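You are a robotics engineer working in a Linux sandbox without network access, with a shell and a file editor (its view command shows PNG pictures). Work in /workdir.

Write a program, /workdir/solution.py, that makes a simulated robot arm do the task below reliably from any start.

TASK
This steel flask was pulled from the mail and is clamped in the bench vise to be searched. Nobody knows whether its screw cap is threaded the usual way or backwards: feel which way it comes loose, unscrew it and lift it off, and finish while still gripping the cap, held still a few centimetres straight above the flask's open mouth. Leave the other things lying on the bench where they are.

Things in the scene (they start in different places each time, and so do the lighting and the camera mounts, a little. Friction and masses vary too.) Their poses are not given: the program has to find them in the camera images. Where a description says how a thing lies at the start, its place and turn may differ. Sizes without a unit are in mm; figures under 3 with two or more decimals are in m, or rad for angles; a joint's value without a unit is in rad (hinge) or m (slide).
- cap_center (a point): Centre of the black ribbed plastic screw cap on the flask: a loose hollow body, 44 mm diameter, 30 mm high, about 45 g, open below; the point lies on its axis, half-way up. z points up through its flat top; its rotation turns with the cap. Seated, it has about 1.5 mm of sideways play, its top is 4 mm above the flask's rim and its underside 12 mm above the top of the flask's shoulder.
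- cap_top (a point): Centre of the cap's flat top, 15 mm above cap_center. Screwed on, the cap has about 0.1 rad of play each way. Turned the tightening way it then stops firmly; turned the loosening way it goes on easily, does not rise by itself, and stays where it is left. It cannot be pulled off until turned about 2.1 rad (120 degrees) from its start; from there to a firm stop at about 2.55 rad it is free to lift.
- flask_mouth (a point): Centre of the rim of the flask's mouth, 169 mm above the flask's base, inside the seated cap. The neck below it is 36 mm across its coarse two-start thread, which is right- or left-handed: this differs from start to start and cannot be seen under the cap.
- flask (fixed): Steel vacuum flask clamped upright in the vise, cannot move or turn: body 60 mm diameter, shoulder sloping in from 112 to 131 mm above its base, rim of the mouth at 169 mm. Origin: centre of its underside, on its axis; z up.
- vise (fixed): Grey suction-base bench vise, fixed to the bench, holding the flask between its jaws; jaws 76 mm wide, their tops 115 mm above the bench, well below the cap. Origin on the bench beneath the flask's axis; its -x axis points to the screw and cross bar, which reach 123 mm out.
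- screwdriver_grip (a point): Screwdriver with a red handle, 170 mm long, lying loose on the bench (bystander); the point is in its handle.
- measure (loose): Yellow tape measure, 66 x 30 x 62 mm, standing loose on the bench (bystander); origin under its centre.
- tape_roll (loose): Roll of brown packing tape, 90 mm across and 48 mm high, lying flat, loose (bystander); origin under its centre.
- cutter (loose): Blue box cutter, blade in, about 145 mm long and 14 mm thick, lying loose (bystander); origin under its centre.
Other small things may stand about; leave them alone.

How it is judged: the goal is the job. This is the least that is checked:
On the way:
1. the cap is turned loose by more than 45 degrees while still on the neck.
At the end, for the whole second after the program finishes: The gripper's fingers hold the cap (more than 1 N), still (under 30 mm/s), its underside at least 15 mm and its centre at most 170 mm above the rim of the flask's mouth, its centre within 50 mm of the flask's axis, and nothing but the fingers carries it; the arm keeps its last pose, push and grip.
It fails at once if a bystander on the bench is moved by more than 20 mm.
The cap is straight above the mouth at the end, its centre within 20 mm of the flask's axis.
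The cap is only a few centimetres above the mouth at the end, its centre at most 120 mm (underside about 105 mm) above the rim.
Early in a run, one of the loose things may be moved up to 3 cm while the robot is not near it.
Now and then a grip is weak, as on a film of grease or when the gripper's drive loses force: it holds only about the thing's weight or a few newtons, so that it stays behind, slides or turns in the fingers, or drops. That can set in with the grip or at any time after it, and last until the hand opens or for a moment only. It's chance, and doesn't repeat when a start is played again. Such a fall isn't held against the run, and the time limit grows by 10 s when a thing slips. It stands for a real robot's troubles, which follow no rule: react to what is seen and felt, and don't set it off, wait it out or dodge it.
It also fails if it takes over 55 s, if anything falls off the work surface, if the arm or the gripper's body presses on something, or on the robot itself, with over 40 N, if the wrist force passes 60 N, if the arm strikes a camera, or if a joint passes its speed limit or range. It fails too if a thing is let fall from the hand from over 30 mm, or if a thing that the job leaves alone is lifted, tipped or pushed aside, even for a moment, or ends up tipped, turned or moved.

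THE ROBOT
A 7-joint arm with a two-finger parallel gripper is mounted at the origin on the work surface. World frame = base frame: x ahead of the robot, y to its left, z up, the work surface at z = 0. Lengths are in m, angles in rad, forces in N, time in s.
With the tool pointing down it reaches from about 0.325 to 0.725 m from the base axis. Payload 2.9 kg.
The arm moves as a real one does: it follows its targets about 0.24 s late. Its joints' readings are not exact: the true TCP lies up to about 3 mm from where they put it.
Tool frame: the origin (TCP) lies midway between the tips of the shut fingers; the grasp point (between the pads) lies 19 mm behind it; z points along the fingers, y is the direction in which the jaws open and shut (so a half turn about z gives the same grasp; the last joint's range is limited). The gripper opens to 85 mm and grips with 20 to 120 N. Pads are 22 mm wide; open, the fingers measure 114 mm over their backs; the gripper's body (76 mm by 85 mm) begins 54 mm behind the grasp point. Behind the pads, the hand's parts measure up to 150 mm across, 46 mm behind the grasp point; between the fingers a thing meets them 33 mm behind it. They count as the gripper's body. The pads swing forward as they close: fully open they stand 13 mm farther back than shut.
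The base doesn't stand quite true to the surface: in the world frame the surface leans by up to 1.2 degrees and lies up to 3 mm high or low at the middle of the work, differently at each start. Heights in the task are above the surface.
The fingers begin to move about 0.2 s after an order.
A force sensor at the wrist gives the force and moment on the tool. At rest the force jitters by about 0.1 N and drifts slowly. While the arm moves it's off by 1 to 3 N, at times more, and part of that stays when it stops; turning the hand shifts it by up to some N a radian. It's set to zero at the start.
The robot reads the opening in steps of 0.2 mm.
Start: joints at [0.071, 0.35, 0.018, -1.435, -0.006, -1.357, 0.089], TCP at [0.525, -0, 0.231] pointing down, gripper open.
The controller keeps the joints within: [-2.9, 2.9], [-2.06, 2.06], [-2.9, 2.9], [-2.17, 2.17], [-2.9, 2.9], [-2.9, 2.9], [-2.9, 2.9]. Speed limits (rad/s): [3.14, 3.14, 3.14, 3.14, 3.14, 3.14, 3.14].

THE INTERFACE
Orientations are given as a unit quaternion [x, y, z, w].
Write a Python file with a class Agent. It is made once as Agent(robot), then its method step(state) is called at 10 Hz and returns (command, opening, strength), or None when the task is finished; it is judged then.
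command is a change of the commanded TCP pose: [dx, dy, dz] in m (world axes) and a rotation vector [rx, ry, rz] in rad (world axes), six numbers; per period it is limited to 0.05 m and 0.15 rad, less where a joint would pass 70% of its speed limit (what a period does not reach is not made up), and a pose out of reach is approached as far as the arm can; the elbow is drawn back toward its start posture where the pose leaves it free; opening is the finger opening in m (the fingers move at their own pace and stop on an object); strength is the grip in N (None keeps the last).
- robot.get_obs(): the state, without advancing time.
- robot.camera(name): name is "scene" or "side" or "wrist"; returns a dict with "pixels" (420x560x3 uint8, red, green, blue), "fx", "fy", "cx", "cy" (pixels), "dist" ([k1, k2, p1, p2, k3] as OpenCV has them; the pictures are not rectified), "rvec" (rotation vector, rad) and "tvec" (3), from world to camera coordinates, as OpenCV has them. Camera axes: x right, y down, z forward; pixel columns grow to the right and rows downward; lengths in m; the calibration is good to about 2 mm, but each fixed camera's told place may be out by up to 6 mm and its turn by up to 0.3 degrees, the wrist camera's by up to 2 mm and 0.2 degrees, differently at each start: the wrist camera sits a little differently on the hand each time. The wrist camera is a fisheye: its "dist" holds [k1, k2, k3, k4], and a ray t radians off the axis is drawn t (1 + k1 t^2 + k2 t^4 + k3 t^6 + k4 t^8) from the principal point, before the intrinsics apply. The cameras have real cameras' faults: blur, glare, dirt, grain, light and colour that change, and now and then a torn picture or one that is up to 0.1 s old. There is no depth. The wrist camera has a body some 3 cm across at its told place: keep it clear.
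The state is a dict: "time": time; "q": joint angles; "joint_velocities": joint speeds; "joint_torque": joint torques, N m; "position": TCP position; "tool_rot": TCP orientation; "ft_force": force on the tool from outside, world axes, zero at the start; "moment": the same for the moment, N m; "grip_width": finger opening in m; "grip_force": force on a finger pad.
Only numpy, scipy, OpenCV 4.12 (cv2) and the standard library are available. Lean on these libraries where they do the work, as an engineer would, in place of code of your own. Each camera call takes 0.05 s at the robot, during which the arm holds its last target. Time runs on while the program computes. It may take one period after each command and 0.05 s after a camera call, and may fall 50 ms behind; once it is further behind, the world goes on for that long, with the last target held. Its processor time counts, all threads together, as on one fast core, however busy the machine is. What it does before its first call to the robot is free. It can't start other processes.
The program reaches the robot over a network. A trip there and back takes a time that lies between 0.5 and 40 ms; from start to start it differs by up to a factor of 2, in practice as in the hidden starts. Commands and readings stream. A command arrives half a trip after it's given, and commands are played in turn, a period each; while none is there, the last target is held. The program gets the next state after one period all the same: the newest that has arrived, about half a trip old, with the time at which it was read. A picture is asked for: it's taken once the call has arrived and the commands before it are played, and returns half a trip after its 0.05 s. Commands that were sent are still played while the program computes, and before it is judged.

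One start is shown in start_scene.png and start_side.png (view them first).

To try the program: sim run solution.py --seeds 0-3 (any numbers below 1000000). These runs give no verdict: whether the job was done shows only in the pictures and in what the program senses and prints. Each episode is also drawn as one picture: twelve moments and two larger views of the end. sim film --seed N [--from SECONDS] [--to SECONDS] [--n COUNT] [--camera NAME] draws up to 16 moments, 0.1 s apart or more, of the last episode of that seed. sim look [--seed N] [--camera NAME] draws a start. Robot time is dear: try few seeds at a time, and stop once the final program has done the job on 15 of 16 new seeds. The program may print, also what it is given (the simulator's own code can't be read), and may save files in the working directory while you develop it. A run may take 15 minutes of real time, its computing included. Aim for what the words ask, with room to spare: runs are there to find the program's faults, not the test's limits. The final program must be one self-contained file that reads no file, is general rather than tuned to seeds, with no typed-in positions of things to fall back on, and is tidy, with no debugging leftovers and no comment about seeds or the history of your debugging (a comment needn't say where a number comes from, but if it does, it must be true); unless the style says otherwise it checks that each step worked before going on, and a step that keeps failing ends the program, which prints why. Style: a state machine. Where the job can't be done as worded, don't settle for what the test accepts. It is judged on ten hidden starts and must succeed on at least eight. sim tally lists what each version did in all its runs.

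View /workdir/start_scene.png

View /workdir/start_side.png

```bash
cd /workdir; ls -la; sim --help; sim run --help; sim look --help; sim film --help; python3 -c "import cv2,scipy;print(cv2.__version__,scipy.__version__)"; nproc
```

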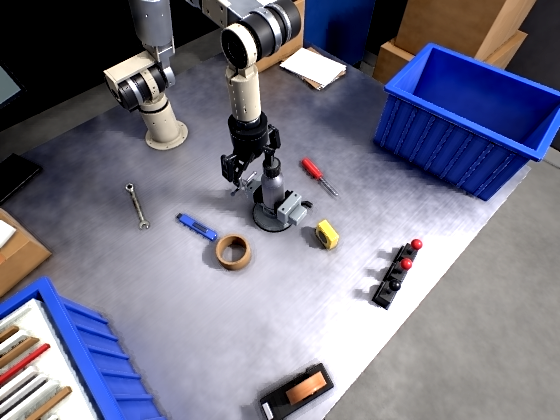

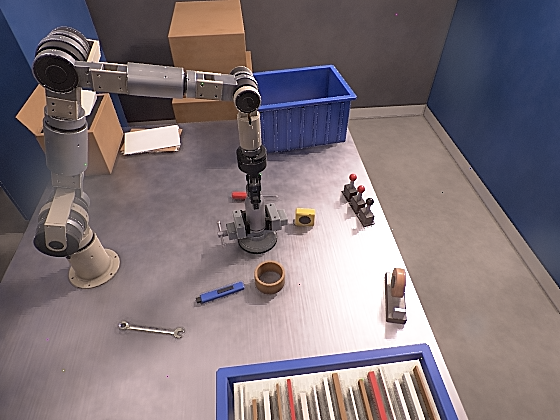

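```text
total 644
drwxr-xr-x  3 agent agent   4096 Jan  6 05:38 .
drwxr-xr-x 23 root  root    4096 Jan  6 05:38 ..
drwxr-xr-x  2 agent agent   4096 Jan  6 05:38 pics
-rw-r--r--  1 agent agent 299253 Jan  1  1970 start_scene.png
-rw-r--r--  1 agent agent 342390 Jan  1  1970 start_side.png
usage: sim [-h] {run,look,film,tally} ...

positional arguments:
  {run,look,film,tally}

options:
  -h, --help            show this help message and exit
usage: sim run [-h] [--seeds SEEDS] [--film] program

positional arguments:
  program

options:
  -h, --help     show this help message and exit
  --seeds SEEDS
  --film
usage: sim look [-h] [--seed SEED] [--camera CAMERA]

options:
  -h, --help       show this help message and exit
  --seed SEED
  --camera CAMERA
usage: sim film [-h] [--seed SEED] [--from START] [--to STOP] [--n N]
                [--camera CAMERA]

options:
  -h, --help       show this help message and exit
  --seed SEED
  --from START
  --to STOP
  --n N
  --camera CAMERA
4.12.0 1.16.1
4
```

```bash
cd /workdir; for s in 0 1 2; do for c in scene side wrist; do sim look --seed $s --camera $c; done; done; ls pics; sim tally
```

```text
picture: /workdir/pics/look_1.png
picture: /workdir/pics/look_2.png
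picture: /workdir/pics/look_3.png
picture: /workdir/pics/look_4.png
picture: /workdir/pics/look_5.png
picture: /workdir/pics/look_6.png
picture: /workdir/pics/look_7.png
picture: /workdir/pics/look_8.png
picture: /workdir/pics/look_9.png
look_1.png
look_2.png
look_3.png
look_4.png
look_5.png
look_6.png
look_7.png
look_8.png
look_9.png
no runs yet
```

```bash
cd /workdir; python3 -c "
import cv2,numpy as np
I=[cv2.imread(f'pics/look_{i}.png') for i in range(1,10)]
print(I[0].shape)
cv2.imwrite('m.png',np.vstack([np.hstack(I[i:i+3]) for i in (0,3,6)]))"
```

View /workdir/m.png

```text
(420, 560, 3)
```

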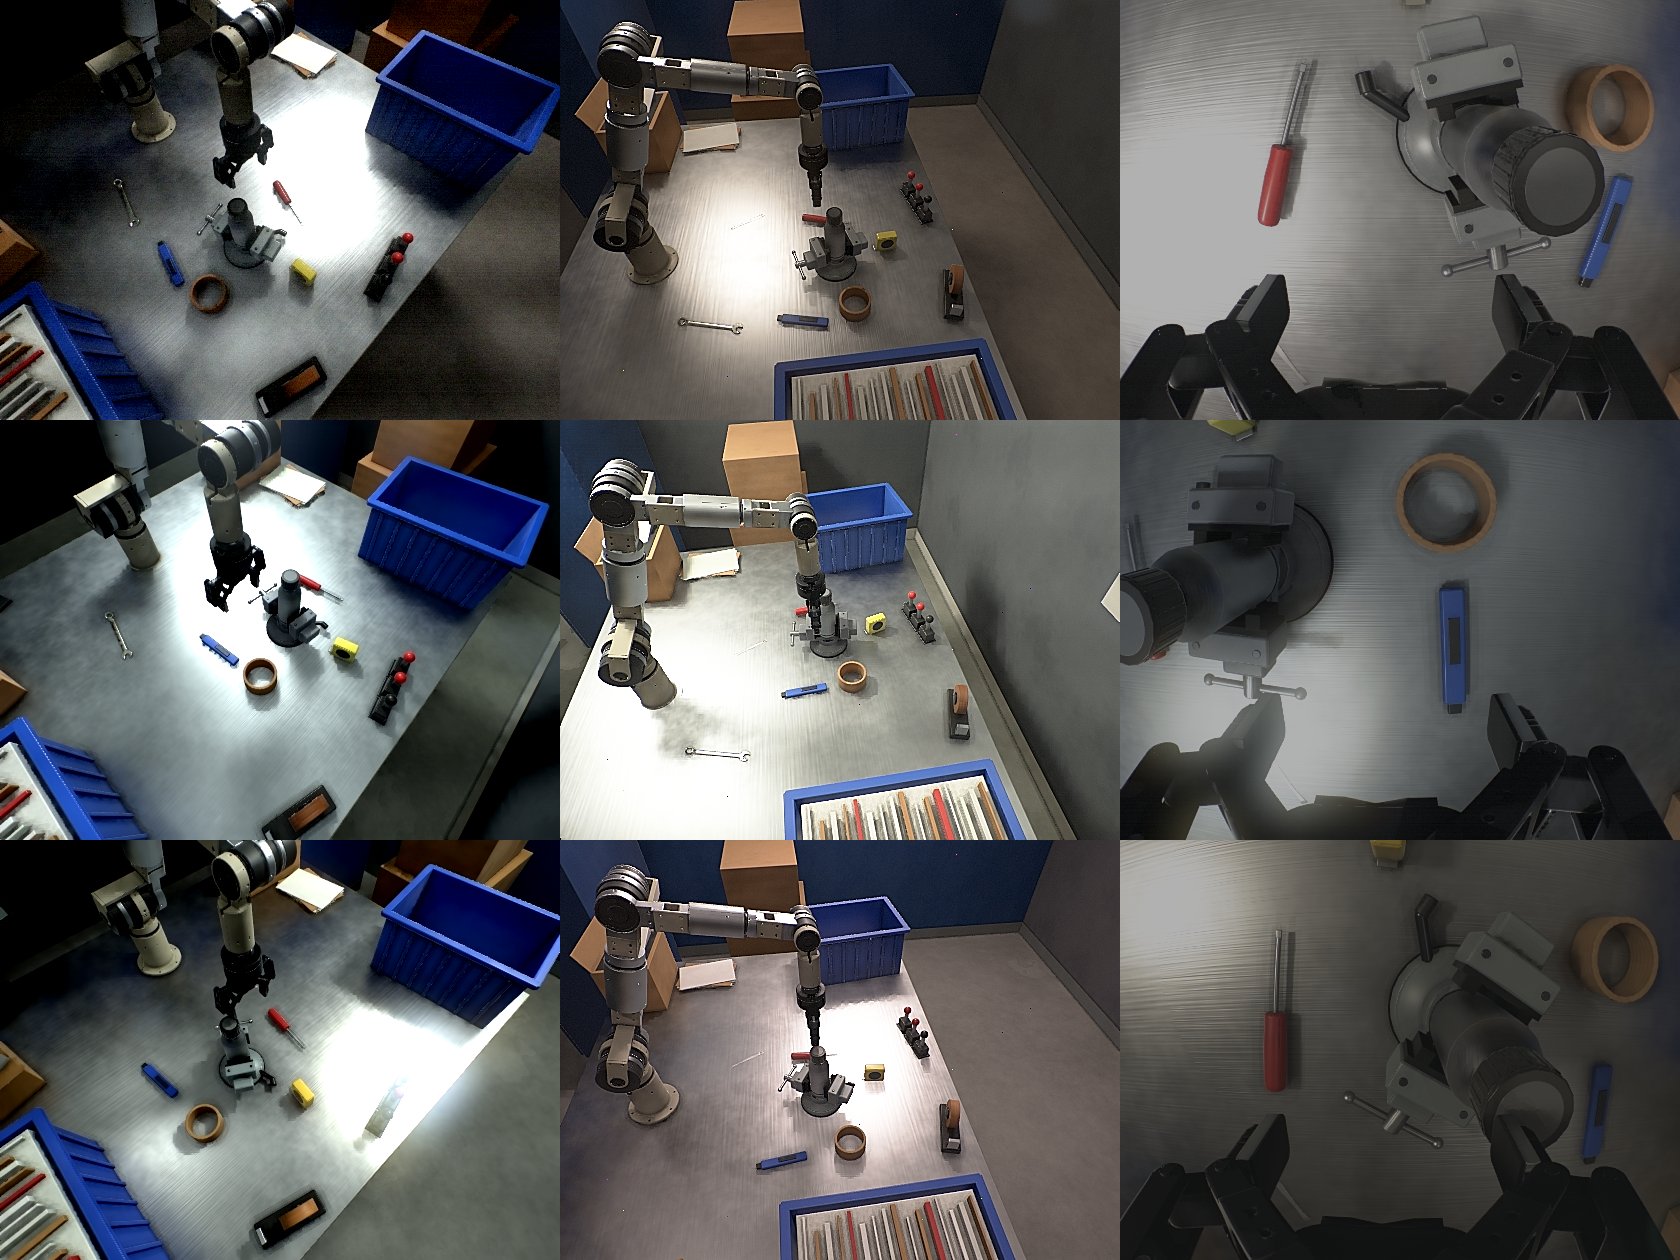

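```bash
cd /workdir; mkdir -p data; cat > collect.py <<'E'
import numpy as np, pickle, time
from scipy.spatial.transform import Rotation as R
class Agent:
    def __init__(s, robot):
        s.r=robot; s.rec=[]; s.g=None
    def run(s):
        st=s.r.get_obs(); p=np.array(st['position']); p0=p.copy()
        print(st)
        for tgt in ([0,0,0.11],[-0.05,0.05,0.11],[-0.05,-0.05,0.11]):
            tgt=p0+tgt
            while np.linalg.norm(tgt-p)>1e-6:
                d=tgt-p; d*=min(1,0.025/np.linalg.norm(d)); p=p+d
                yield [*d,0,0,0]
            for _ in range(6): yield [0]*6
            s.rec.append((s.r.get_obs(),{n:s.r.camera(n) for n in('wrist','scene','side')}))
        pickle.dump(s.rec,open(f'/workdir/data/c{time.time():.2f}.pkl','wb'))
    def step(s,st):
        s.g=s.g or s.run()
        c=next(s.g,None)
        return None if c is None else (c,0.085,None)
E
sim run collect.py --seeds 0-5; ls data
```

```text
seed 0: ran (4.96 s)
  peaks (forces smoothed over 0.04 s; joint_speed as a share of its limit): {'wrist_N': 2.72, 'joint_speed': 0.18}
  printed:
    {'time': 0.0, 'q': array([ 0.07514311,  0.35469674,  0.02233038, -1.43475891, -0.00637505,
           -1.35578192,  0.0910031 ]), 'joint_velocities': array([-0.00781894, -0.00118088, -0.00508864,  0.00162443,  0.00116591,
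            0.00458968,  0.00072175]), 'joint_torque': array([-2.90375080e-01, -2.35029910e+01, -1.67483423e+00,  1.71999197e+01,
           -2.06200783e+00, -4.97113340e-02,  1.01942295e-02]), 'position': array([0.52568819, 0.00439314, 0.22844895]), 'tool_rot': array([ 9.99992858e-01,  3.24549779e-03, -1.84280401e-03, -5.95030425e-04]), 'ft_force': array([0., 0., 0.]), 'moment': array([-0.00140651, -0.00090978, -0.00211562]), 'grip_force': 0.0, 'grip_width': 0.08537399999999999}
seed 1: ran (4.99 s)
  peaks (forces smoothed over 0.04 s; joint_speed as a share of its limit): {'wrist_N': 2.91, 'joint_speed': 0.18}
  printed:
    {'time': 0.0, 'q': array([ 0.07082613,  0.3548301 ,  0.02234431, -1.44134061, -0.00583986,
           -1.35730063,  0.09056139]), 'joint_velocities': array([-0.00328745, -0.00050854,  0.00357971,  0.00317151,  0.00228331,
            0.00323187,  0.00163395]), 'joint_torque': array([-7.92207233e-02, -2.29011771e+01, -1.11889240e+00,  1.22436218e+01,
           -2.24864284e+00,  3.85941462e-02,  9.99788244e-03]), 'position': array([0.5226032 , 0.00202816, 0.2258966 ]), 'tool_rot': array([ 9.99981267e-01,  1.27971042e-03, -5.96550600e-03, -4.90253501e-04]), 'ft_force': array([0., 0., 0.]), 'moment': array([ 0.00208771, -0.00477659,  0.0014132 ]), 'grip_force': 0.0, 'grip_width': 0.08537399999999999}
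seed 2: ran (4.98 s)
  peaks (forces smoothed over 0.04 s; joint_speed as a share of its limit): {'wrist_N': 2.82, 'joint_speed': 0.18}
  printed:
    {'time': 0.0, 'q': array([ 0.07492468,  0.35487624,  0.02225484, -1.44144589, -0.00592802,
           -1.35566691,  0.09092225]), 'joint_velocities': array([-1.83358828e-03,  1.02077506e-03,  2.55856230e-03, -2.81832374e-03,
            8.16542884e-05,  6.54434379e-04, -3.44928922e-05]), 'joint_torque': array([-3.35668232e-01, -2.34302256e+01, -1.73138054e+00,  1.22595423e+01,
           -2.18815669e+00, -1.66013804e-02, -1.76821645e-03]), 'position': array([0.52305568, 0.00414484, 0.22583529]), 'tool_rot': array([ 9.99981384e-01,  3.11562134e-03, -5.22358382e-03, -4.89016836e-04]), 'ft_force': array([0., 0., 0.]), 'moment': array([ 0.00052578,  0.00274305, -0.00149397]), 'grip_force': 0.0, 'grip_width': 0.08537399999999999}
seed 3: ran (5.08 s)
  peaks (forces smoothed over 0.04 s; joint_speed as a share of its limit): {'wrist_N': 2.51, 'joint_speed': 0.18}
  printed:
    {'time': 0.0, 'q': array([ 6.82557440e-02,  3.49804374e-01,  2.22410037e-02, -1.43475271e+00,
           -1.00235119e-03, -1.35557894e+00,  9.11319655e-02]), 'joint_velocities': array([-2.28228935e-04,  1.14772191e-03, -1.02768012e-03, -1.32957817e-03,
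           -2.57480259e-04, -1.59744186e-03,  9.55822789e-05]), 'joint_torque': array([-3.64705880e-01, -3.59308710e+01, -1.61003344e+00,  1.71332059e+01,
           -1.18322016e+00, -1.37196249e-01,  1.22974186e-02]), 'position': array([0.52554959, 0.00236411, 0.23075082]), 'tool_rot': array([ 9.99993807e-01, -8.74564205e-04,  4.66482627e-04, -3.37686458e-03]), 'ft_force': array([0., 0., 0.]), 'moment': array([-0.00138946, -0.00193161, -0.00295376]), 'grip_force': 0.0, 'grip_width': 0.08537399999999999}
seed 4: ran (5.01 s)
  peaks (forces smoothed over 0.04 s; joint_speed as a share of its limit): {'wrist_N': 2.81, 'joint_speed': 0.18}
  printed:
    {'time': 0.0, 'q': array([ 0.0673702 ,  0.35467472,  0.02222497, -1.43476438, -0.0061587 ,
           -1.35837761,  0.09037534]), 'joint_velocities': array([-0.00090265, -0.00169144, -0.00148151,  0.00139167,  0.00044648,
           -0.00058314, -0.00012387]), 'joint_torque': array([ 1.29570751e-02, -2.31628769e+01, -1.47508050e+00,  1.72932653e+01,
           -2.07533946e+00,  3.30574025e-02, -4.44591303e-03]), 'position': array([5.24880852e-01, 2.47391876e-04, 2.28455046e-01]), 'tool_rot': array([ 9.99994849e-01, -3.98657360e-04, -3.13286498e-03, -5.73723196e-04]), 'ft_force': array([0., 0., 0.]), 'moment': array([ 0.00548636, -0.00394054,  0.00589173]), 'grip_force': 0.0, 'grip_width': 0.08537399999999999}
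seed 5: ran (4.97 s)
  peaks (forces smoothed over 0.04 s; joint_speed as a share of its limit): {'wrist_N': 2.79, 'joint_speed': 0.18}
  printed:
    {'time': 0.0, 'q': array([ 7.47473657e-02,  3.54703650e-01,  2.22728111e-02, -1.43477659e+00,
           -1.19950929e-03, -1.35615198e+00,  9.12281915e-02]), 'joint_velocities': array([-0.00497412, -0.00292045,  0.00174652,  0.00102162,  0.00139065,
           -0.00353561, -0.00233217]), 'joint_torque': array([-4.33319535e-01, -2.35390081e+01, -1.37082864e+00,  1.72143006e+01,
           -1.14094365e+00, -4.28028499e-02,  1.46672199e-02]), 'position': array([0.52535317, 0.00571431, 0.22818152]), 'tool_rot': array([ 0.99998989,  0.00235207, -0.00227638, -0.00308288]), 'ft_force': array([0., 0., 0.]), 'moment': array([-0.00046366,  0.00124107,  0.00198945]), 'grip_force': 0.0, 'grip_width': 0.08537399999999999}
seed 0 drawn, picture: /workdir/pics/film_6_0.png
seed 1 drawn, picture: /workdir/pics/film_6_1.png
seed 2 drawn, picture: /workdir/pics/film_6_2.png
seed 3 drawn, picture: /workdir/pics/film_6_3.png
seed 4 drawn, picture: /workdir/pics/film_6_4.png
seed 5 drawn, picture: /workdir/pics/film_6_5.png
6 run
c1799213956.85.pkl
c1799213957.31.pkl
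c1799213957.37.pkl
c1799213958.69.pkl
c1799213970.14.pkl
c1799213970.55.pkl
```

```bash
cd /workdir; cat > v.py <<'E'
import pickle,glob,cv2,numpy as np
from scipy.spatial.transform import Rotation as R
np.set_printoptions(precision=4,suppress=True)
rows=[]
for f in sorted(glob.glob('data/c*.pkl')):
    rec=pickle.load(open(f,'rb'))
    rows.append(np.hstack([r[1]['wrist']['pixels'][...,::-1] for r in rec]))
    for st,c in rec:
        w=c['wrist'];Rc=R.from_rotvec(w['rvec']).as_matrix();C=-Rc.T@w['tvec']
        Rt=R.from_quat(st['tool_rot']).as_matrix()
        print(st['position'],R.from_matrix(Rt@np.diag([1,-1,-1])).as_rotvec(),'cam',Rt.T@(C-st['position']),Rt.T@Rc[2],st['ft_force'],st['q'])
for n,w in c.items():
    Rc=R.from_rotvec(w['rvec']).as_matrix()
    print(n,{k:v for k,v in w.items() if k!='pixels'},-Rc.T@w['tvec'])
cv2.imwrite('m.png',np.vstack(rows[:3]));cv2.imwrite('m2.png',np.vstack(rows[3:]))
E
python3 v.py
```

View /workdir/m.png

View /workdir/m2.png

```text
[0.5249 0.0002 0.3397] [-0.0002  0.0018  0.0004] cam [ 0.076   0.0046 -0.1427] [-0.2933  0.0004  0.956 ] [ 0.0747 -0.0867  0.9742] [ 0.0492  0.3252  0.0516 -1.1839 -0.0165 -1.6347  0.0966]
[0.4756 0.0495 0.3416] [-0.001   0.0004  0.0008] cam [ 0.0759  0.0045 -0.1424] [-0.2936  0.0003  0.9559] [-0.0235  0.1255  0.6386] [ 0.1553  0.2078  0.0524 -1.3312 -0.0117 -1.6035  0.2054]
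[ 0.4758 -0.0465  0.3413] [ 0.0011 -0.0034  0.0052] cam [ 0.076   0.0053 -0.1424] [-0.2937  0.0002  0.9559] [0.0341 0.1445 0.9479] [ 0.009   0.217  -0.0189 -1.3223  0.0052 -1.5989 -0.0145]
[0.5252 0.0002 0.34  ] [-0.      0.0009  0.0004] cam [ 0.076   0.0046 -0.1426] [-0.2934  0.0004  0.956 ] [-0.0397 -0.1755 -0.067 ] [ 0.0492  0.3252  0.0516 -1.183  -0.0165 -1.6347  0.0966]
[0.4756 0.0495 0.3416] [-0.001   0.0004  0.0008] cam [ 0.0759  0.0045 -0.1424] [-0.2936  0.0003  0.9559] [-0.3061 -0.2233 -0.1941] [ 0.1553  0.2078  0.0524 -1.3312 -0.0117 -1.6034  0.2054]
[ 0.4756 -0.0464  0.3413] [ 0.0011 -0.0027  0.0055] cam [ 0.076   0.0027 -0.1425] [-0.2935  0.0013  0.956 ] [-0.202  -0.1372  0.1921] [ 0.0091  0.217  -0.0188 -1.3223  0.0052 -1.5996 -0.0145]
[0.5249 0.0001 0.3397] [-0.0002  0.002   0.0003] cam [ 0.076   0.0046 -0.1427] [-0.2933  0.0004  0.956 ] [-0.1967  0.0606  0.7666] [ 0.049   0.3252  0.0516 -1.1839 -0.0165 -1.6349  0.0966]
[0.4757 0.0497 0.3416] [-0.0009  0.0001  0.0012] cam [ 0.0759  0.0046 -0.1424] [-0.2936  0.0003  0.9559] [ 0.1785 -0.1321  0.3129] [ 0.1556  0.2078  0.0524 -1.3312 -0.0117 -1.6031  0.2054]
[ 0.4754 -0.0454  0.3413] [ 0.0006 -0.0014  0.0079] cam [ 0.0761  0.0041 -0.1425] [-0.2935  0.0005  0.956 ] [-0.0162  0.0816  0.9835] [ 0.0112  0.217  -0.0184 -1.3223  0.0046 -1.6009 -0.0145]
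[0.5251 0.0003 0.3405] [ 0.0008 -0.0001  0.    ] cam [ 0.076   0.0046 -0.1426] [-0.2936  0.0006  0.9559] [ 0.0447 -0.198  -0.5946] [ 0.0488  0.3241  0.0515 -1.1831 -0.0156 -1.6346  0.0967]
[0.4757 0.0499 0.3416] [-0.0009  0.      0.0017] cam [ 0.0759  0.0047 -0.1424] [-0.2936  0.0002  0.9559] [-0.0801 -0.0045 -0.2272] [ 0.1559  0.2079  0.0526 -1.3311 -0.0118 -1.6031  0.2053]
[ 0.4754 -0.0458  0.3413] [ 0.0009 -0.002   0.0068] cam [ 0.0761  0.0056 -0.1424] [-0.2936 -0.      0.9559] [-0.2161 -0.4646 -0.0794] [ 0.0102  0.2169 -0.0184 -1.3224  0.0048 -1.6004 -0.0144]
[ 0.5251 -0.      0.34  ] [-0.0001  0.0012 -0.0001] cam [ 0.076   0.0046 -0.1426] [-0.2934  0.0005  0.956 ] [0.3877 0.3264 0.2894] [ 0.0487  0.3252  0.0516 -1.183  -0.0164 -1.635   0.0966]
[0.4757 0.0501 0.3416] [-0.0009 -0.0001  0.002 ] cam [ 0.076   0.0047 -0.1424] [-0.2936  0.0003  0.9559] [-0.0225  0.124   0.1592] [ 0.1565  0.2078  0.0524 -1.3312 -0.0118 -1.603   0.2054]
[ 0.4754 -0.0453  0.3413] [ 0.0007 -0.0015  0.0081] cam [ 0.0761  0.0049 -0.1424] [-0.2935  0.0003  0.9559] [ 0.5788  0.0769 -0.025 ] [ 0.0112  0.217  -0.0182 -1.3223  0.0047 -1.6008 -0.0145]
[0.5252 0.0005 0.34  ] [0.0008 0.001  0.0005] cam [ 0.076   0.0047 -0.1426] [-0.2934  0.0005  0.956 ] [-0.2052  0.0008  0.2919] [ 0.0492  0.3252  0.0516 -1.183  -0.0157 -1.6347  0.0967]
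[0.4756 0.0495 0.3416] [-0.001   0.0003  0.0007] cam [ 0.0761  0.0046 -0.1425] [-0.2935  0.0006  0.956 ] [ 0.0762  0.1953 -0.0808] [ 0.1552  0.2078  0.0523 -1.3312 -0.0117 -1.6034  0.2054]
[ 0.4757 -0.0466  0.3413] [ 0.0012 -0.0031  0.0051] cam [ 0.0761  0.0052 -0.1424] [-0.2936  0.0002  0.9559] [-0.2696 -0.1428 -0.0727] [ 0.009   0.217  -0.0191 -1.3223  0.0053 -1.5992 -0.0145]
wrist {'fx': 366.8875, 'fy': 366.625, 'cx': 279.5, 'cy': 209.5, 'dist': array([-0.012,  0.   ,  0.   ,  0.   ]), 'rvec': array([-2.0674,  2.0585,  0.3064]), 'tvec': array([-0.0536,  0.3867,  0.6232])} [ 0.5514 -0.0516  0.4839]
scene {'fx': 305.08333333333337, 'fy': 305.08333333333337, 'cx': 279.7916666666667, 'cy': 209.79166666666666, 'dist': array([0., 0., 0., 0., 0.]), 'rvec': array([ 2.4466,  0.9898, -0.2387]), 'tvec': array([-0.4693, -0.287 ,  1.0748])} [ 0.8706 -0.2537  0.7971]
side {'fx': 377.475, 'fy': 377.06666666666666, 'cx': 287.94083333333333, 'cy': 210.02499999999998, 'dist': array([-0.0546,  0.0641,  0.0003, -0.    , -0.0207]), 'rvec': array([ 2.3447, -0.1966,  0.0529]), 'tvec': array([-0.5928,  0.2153,  1.1811])} [ 0.4973 -0.7748  0.9722]
```

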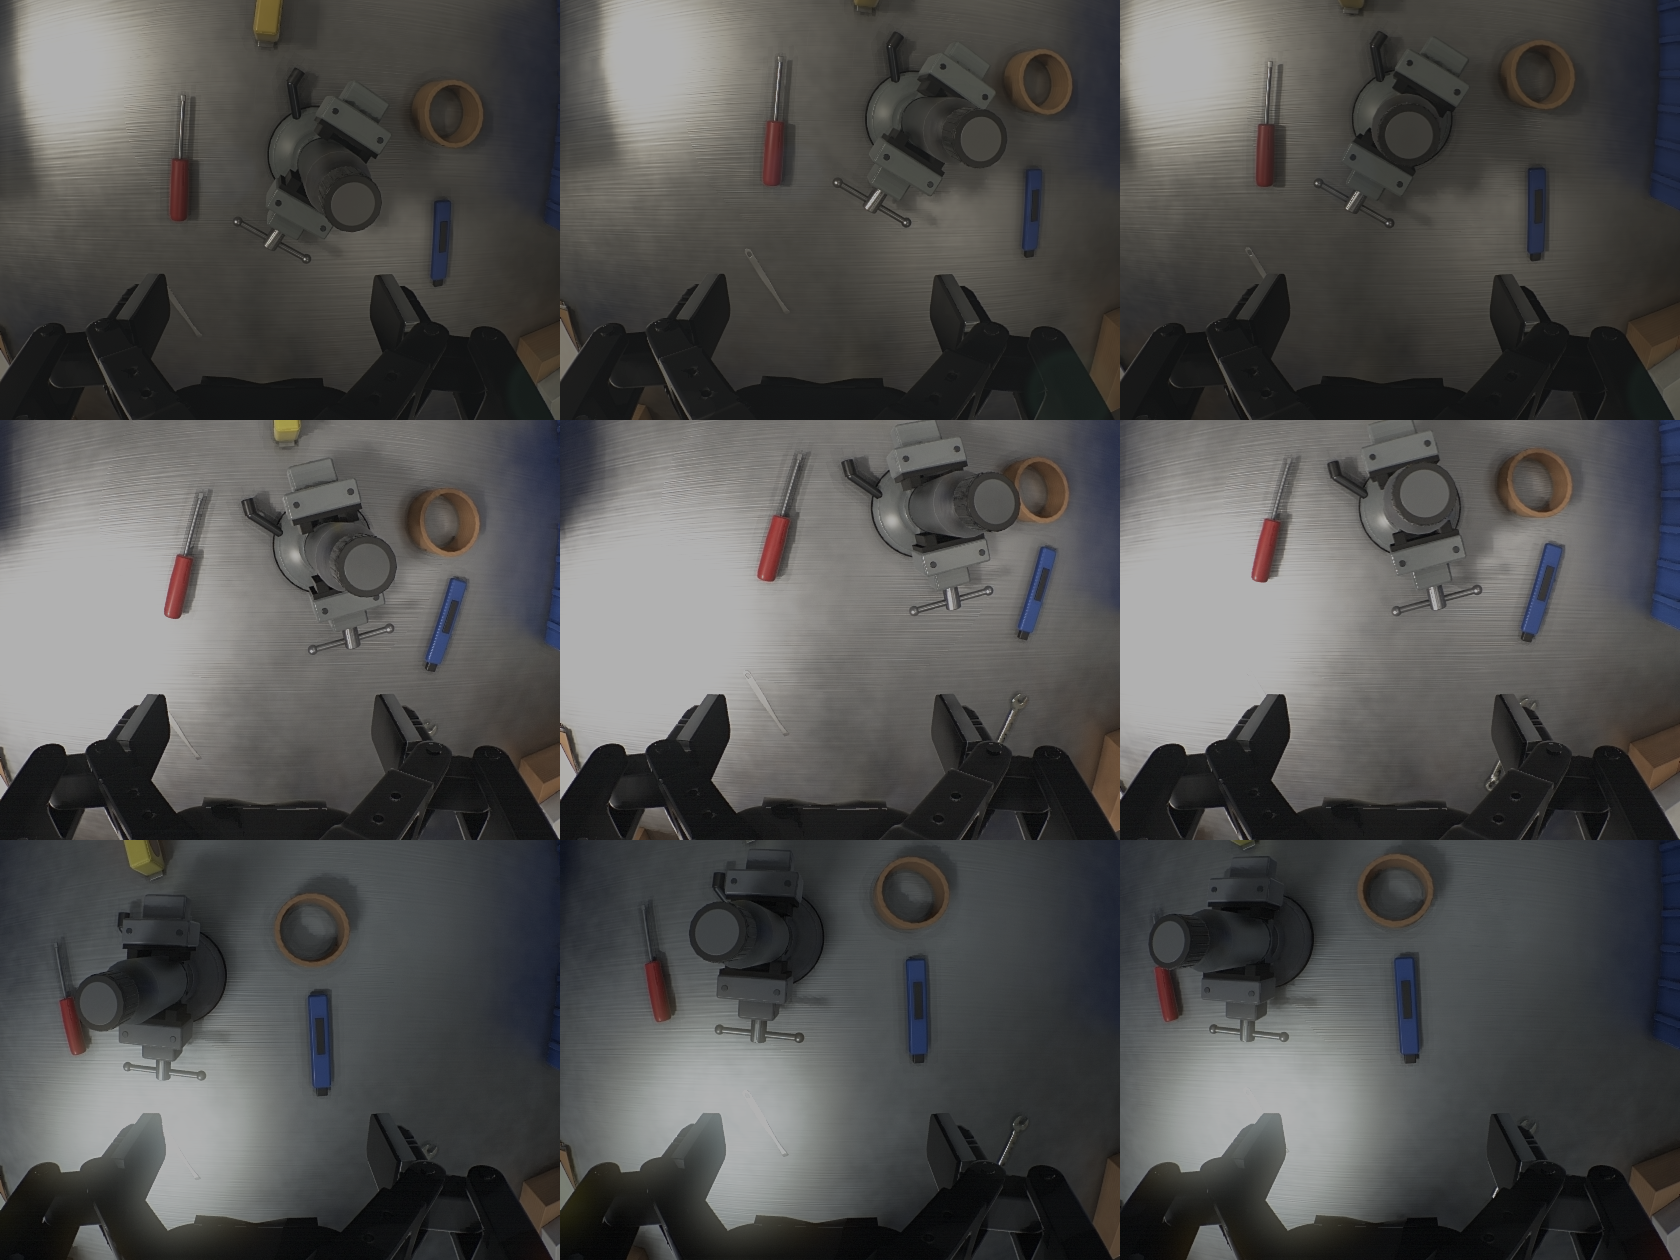

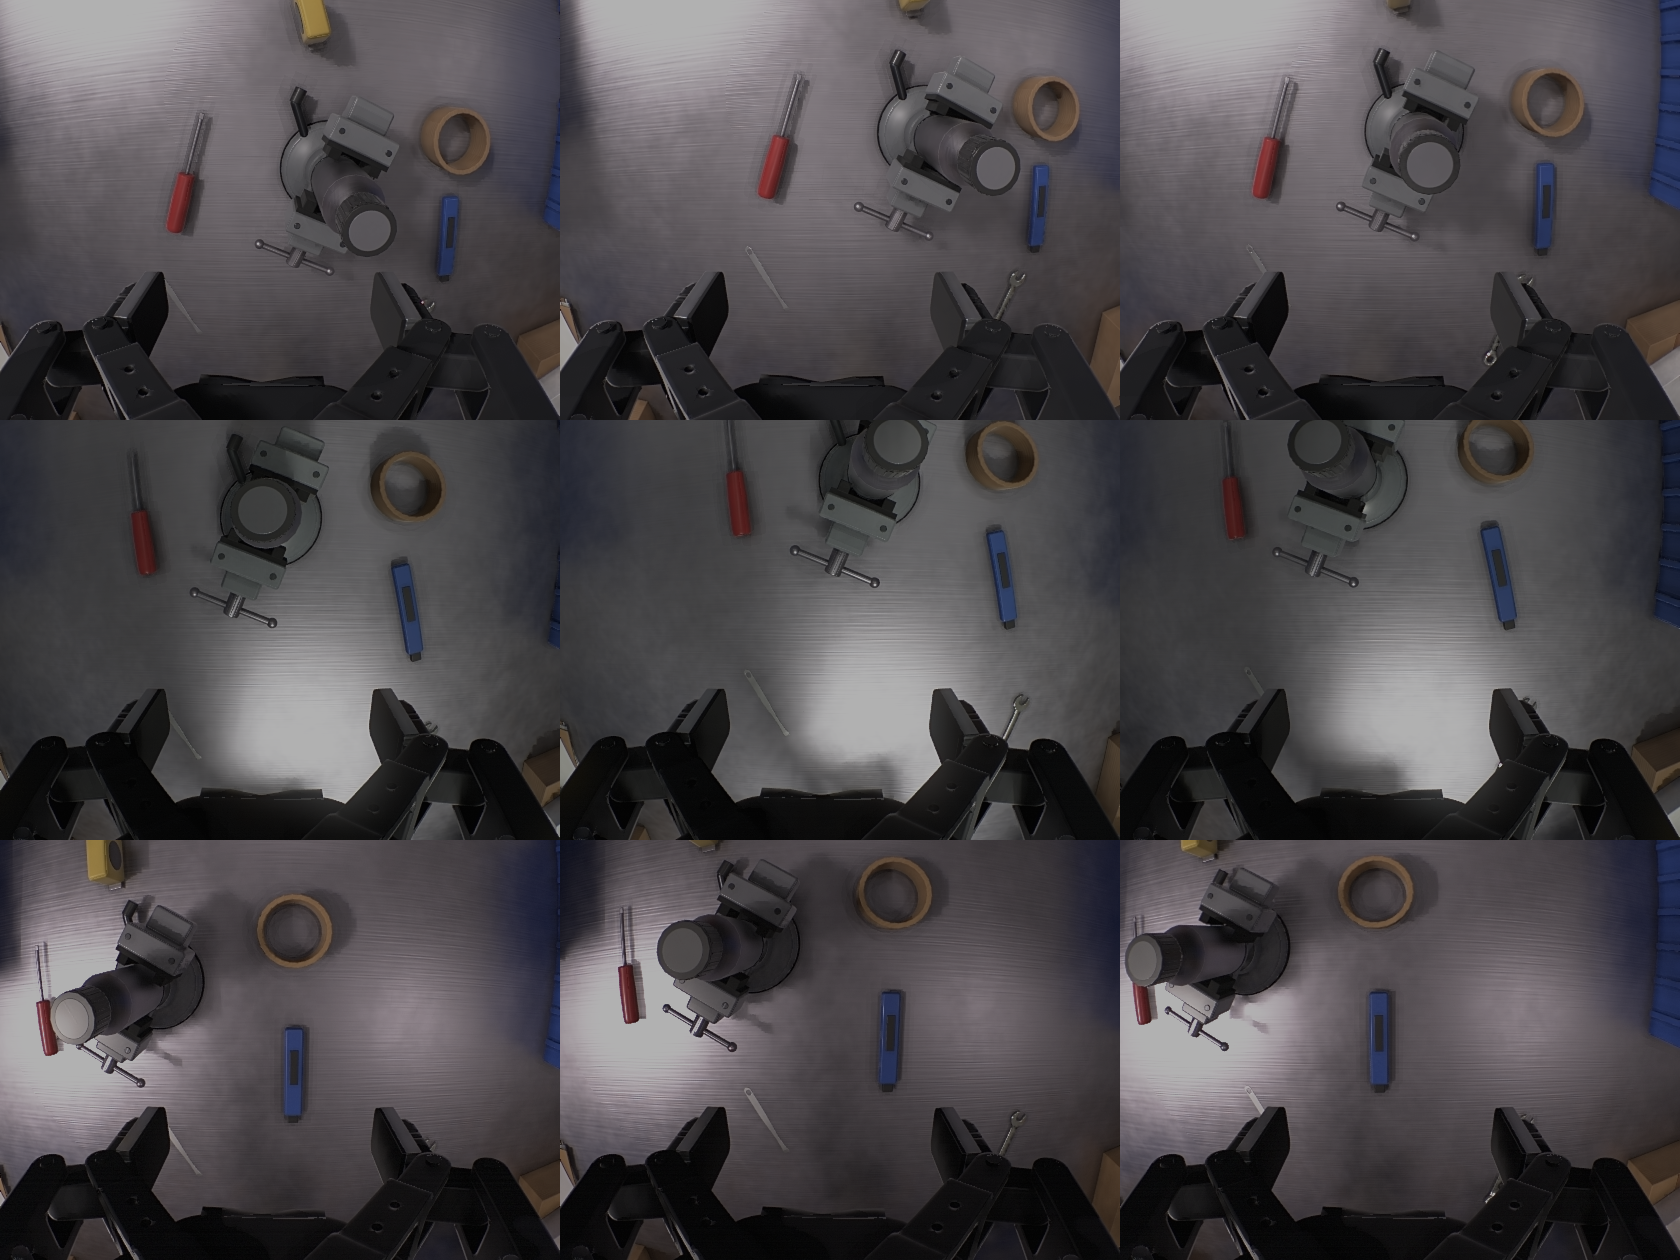

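```bash
cd /workdir; cat > vis.py <<'E'
import numpy as np, cv2
from scipy.spatial.transform import Rotation as R
from scipy.optimize import least_squares
from scipy.ndimage import map_coordinates
class View:
    def __init__(s,c):
        s.c=c
        s.K=np.array([[c['fx'],0,c['cx']],[0,c['fy'],c['cy']],[0,0,1.]])
        s.R=R.from_rotvec(c['rvec']).as_matrix(); s.t=np.array(c['tvec']); s.C=-s.R.T@s.t
        s.gray=cv2.cvtColor(c['pixels'],cv2.COLOR_RGB2GRAY).astype(np.float32)
    def project(s,P):
        uv,_=cv2.fisheye.projectPoints(P.reshape(1,-1,3),np.array(s.c['rvec']),s.t,s.K,np.array(s.c['dist']))
        return uv.reshape(P.shape[:-1]+(2,))
    def sample(s,P):
        uv=s.project(P).astype(np.float32)
        return cv2.remap(s.gray,uv,None,cv2.INTER_LINEAR,borderMode=cv2.BORDER_REPLICATE)
def find(v,z,res=0.001,half=0.2,ctr=None):
    ctr=v.C[:2]+[-0.03,0] if ctr is None else ctr
    a=np.arange(-half,half,res)
    X,Y=np.meshgrid(ctr[0]+a,ctr[1]+a)
    im=np.log(v.sample(np.dstack([X,Y,0*X+z]))+8)
    im=cv2.GaussianBlur(im,(0,0),0.7)
    gx=cv2.Sobel(im,-1,1,0)/8;gy=cv2.Sobel(im,-1,0,1)/8
    m=np.hypot(gx,gy)+0.015; gx/=m; gy/=m
    k=np.arange(-28,29);kx,ky=np.meshgrid(k,k);r=np.hypot(kx,ky)+1e-9
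    best=[]
    for ri in np.arange(12,20,0.5):
        w=np.exp(-.5*((r-ri)/.7)**2);w/=w.sum()
        s1=-(cv2.filter2D(gx,-1,w*kx/r)+cv2.filter2D(gy,-1,w*ky/r))
        i=np.unravel_index(s1.argmax(),s1.shape);best.append((s1[i],ri,X[i],Y[i]))
    return max(best),im
if __name__=='__main__':
    import pickle,glob
    np.set_printoptions(precision=4,suppress=True)
    tiles=[]
    for f in sorted(glob.glob('data/c*.pkl')):
        rec=pickle.load(open(f,'rb'));A=0;b=0;vs=[]
        for st,c in rec:
            v=View(c['wrist']);(s,ri,x,y),im=find(v,0.2);print(np.array([s,ri,x,y]));vs.append(v)
            d=np.array([x,y,0.2])-v.C;d/=np.linalg.norm(d);M=np.eye(3)-np.outer(d,d);A=A+M;b=b+M@v.C
        P=np.linalg.solve(A,b);print('P',P)
        a=np.arange(-.035,.035,.00025);X,Y=np.meshgrid(P[0]+a,P[1]+a)
        tiles.append(np.vstack([cv2.normalize(v.sample(np.dstack([X,Y,0*X+P[2]])),None,0,255,cv2.NORM_MINMAX) for v in vs]))
    cv2.imwrite('m.png',np.hstack(tiles).astype(np.uint8))
E
python3 vis.py
```

View /workdir/m.png

```text
[ 0.871  18.5     0.5192 -0.0644]
[ 0.8935 18.5     0.5246 -0.0708]
[ 0.9022 18.5     0.5254 -0.0586]
P [ 0.528  -0.0579  0.2312]
[ 0.8859 18.5     0.5663 -0.0734]
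[ 0.8797 18.5     0.5726 -0.0808]
[ 0.8862 18.5     0.5743 -0.0669]
P [ 0.5707 -0.0646  0.2364]
[ 0.864  19.      0.5552  0.1506]
[ 0.895  18.5     0.5616  0.1424]
[ 0.6767 18.5     0.5892 -0.046 ]
P [ 0.5674 -0.015   0.5252]
[ 0.9098 18.5     0.4951 -0.0804]
[ 0.9165 18.5     0.5006 -0.0855]
[ 0.8989 18.5     0.5013 -0.0751]
P [ 0.5058 -0.0727  0.2281]
[ 0.8931 18.5     0.6093  0.0084]
[ 0.8233 18.5     0.6156  0.0007]
[ 0.8317 18.5     0.6163  0.0143]
P [0.6081 0.0065 0.235 ]
[ 0.7458 18.5     0.6083 -0.0142]
[ 0.8416 18.5     0.5498  0.1741]
[ 0.6779 18.5     0.5884 -0.0336]
P [ 0.5626 -0.0233  0.6024]
```

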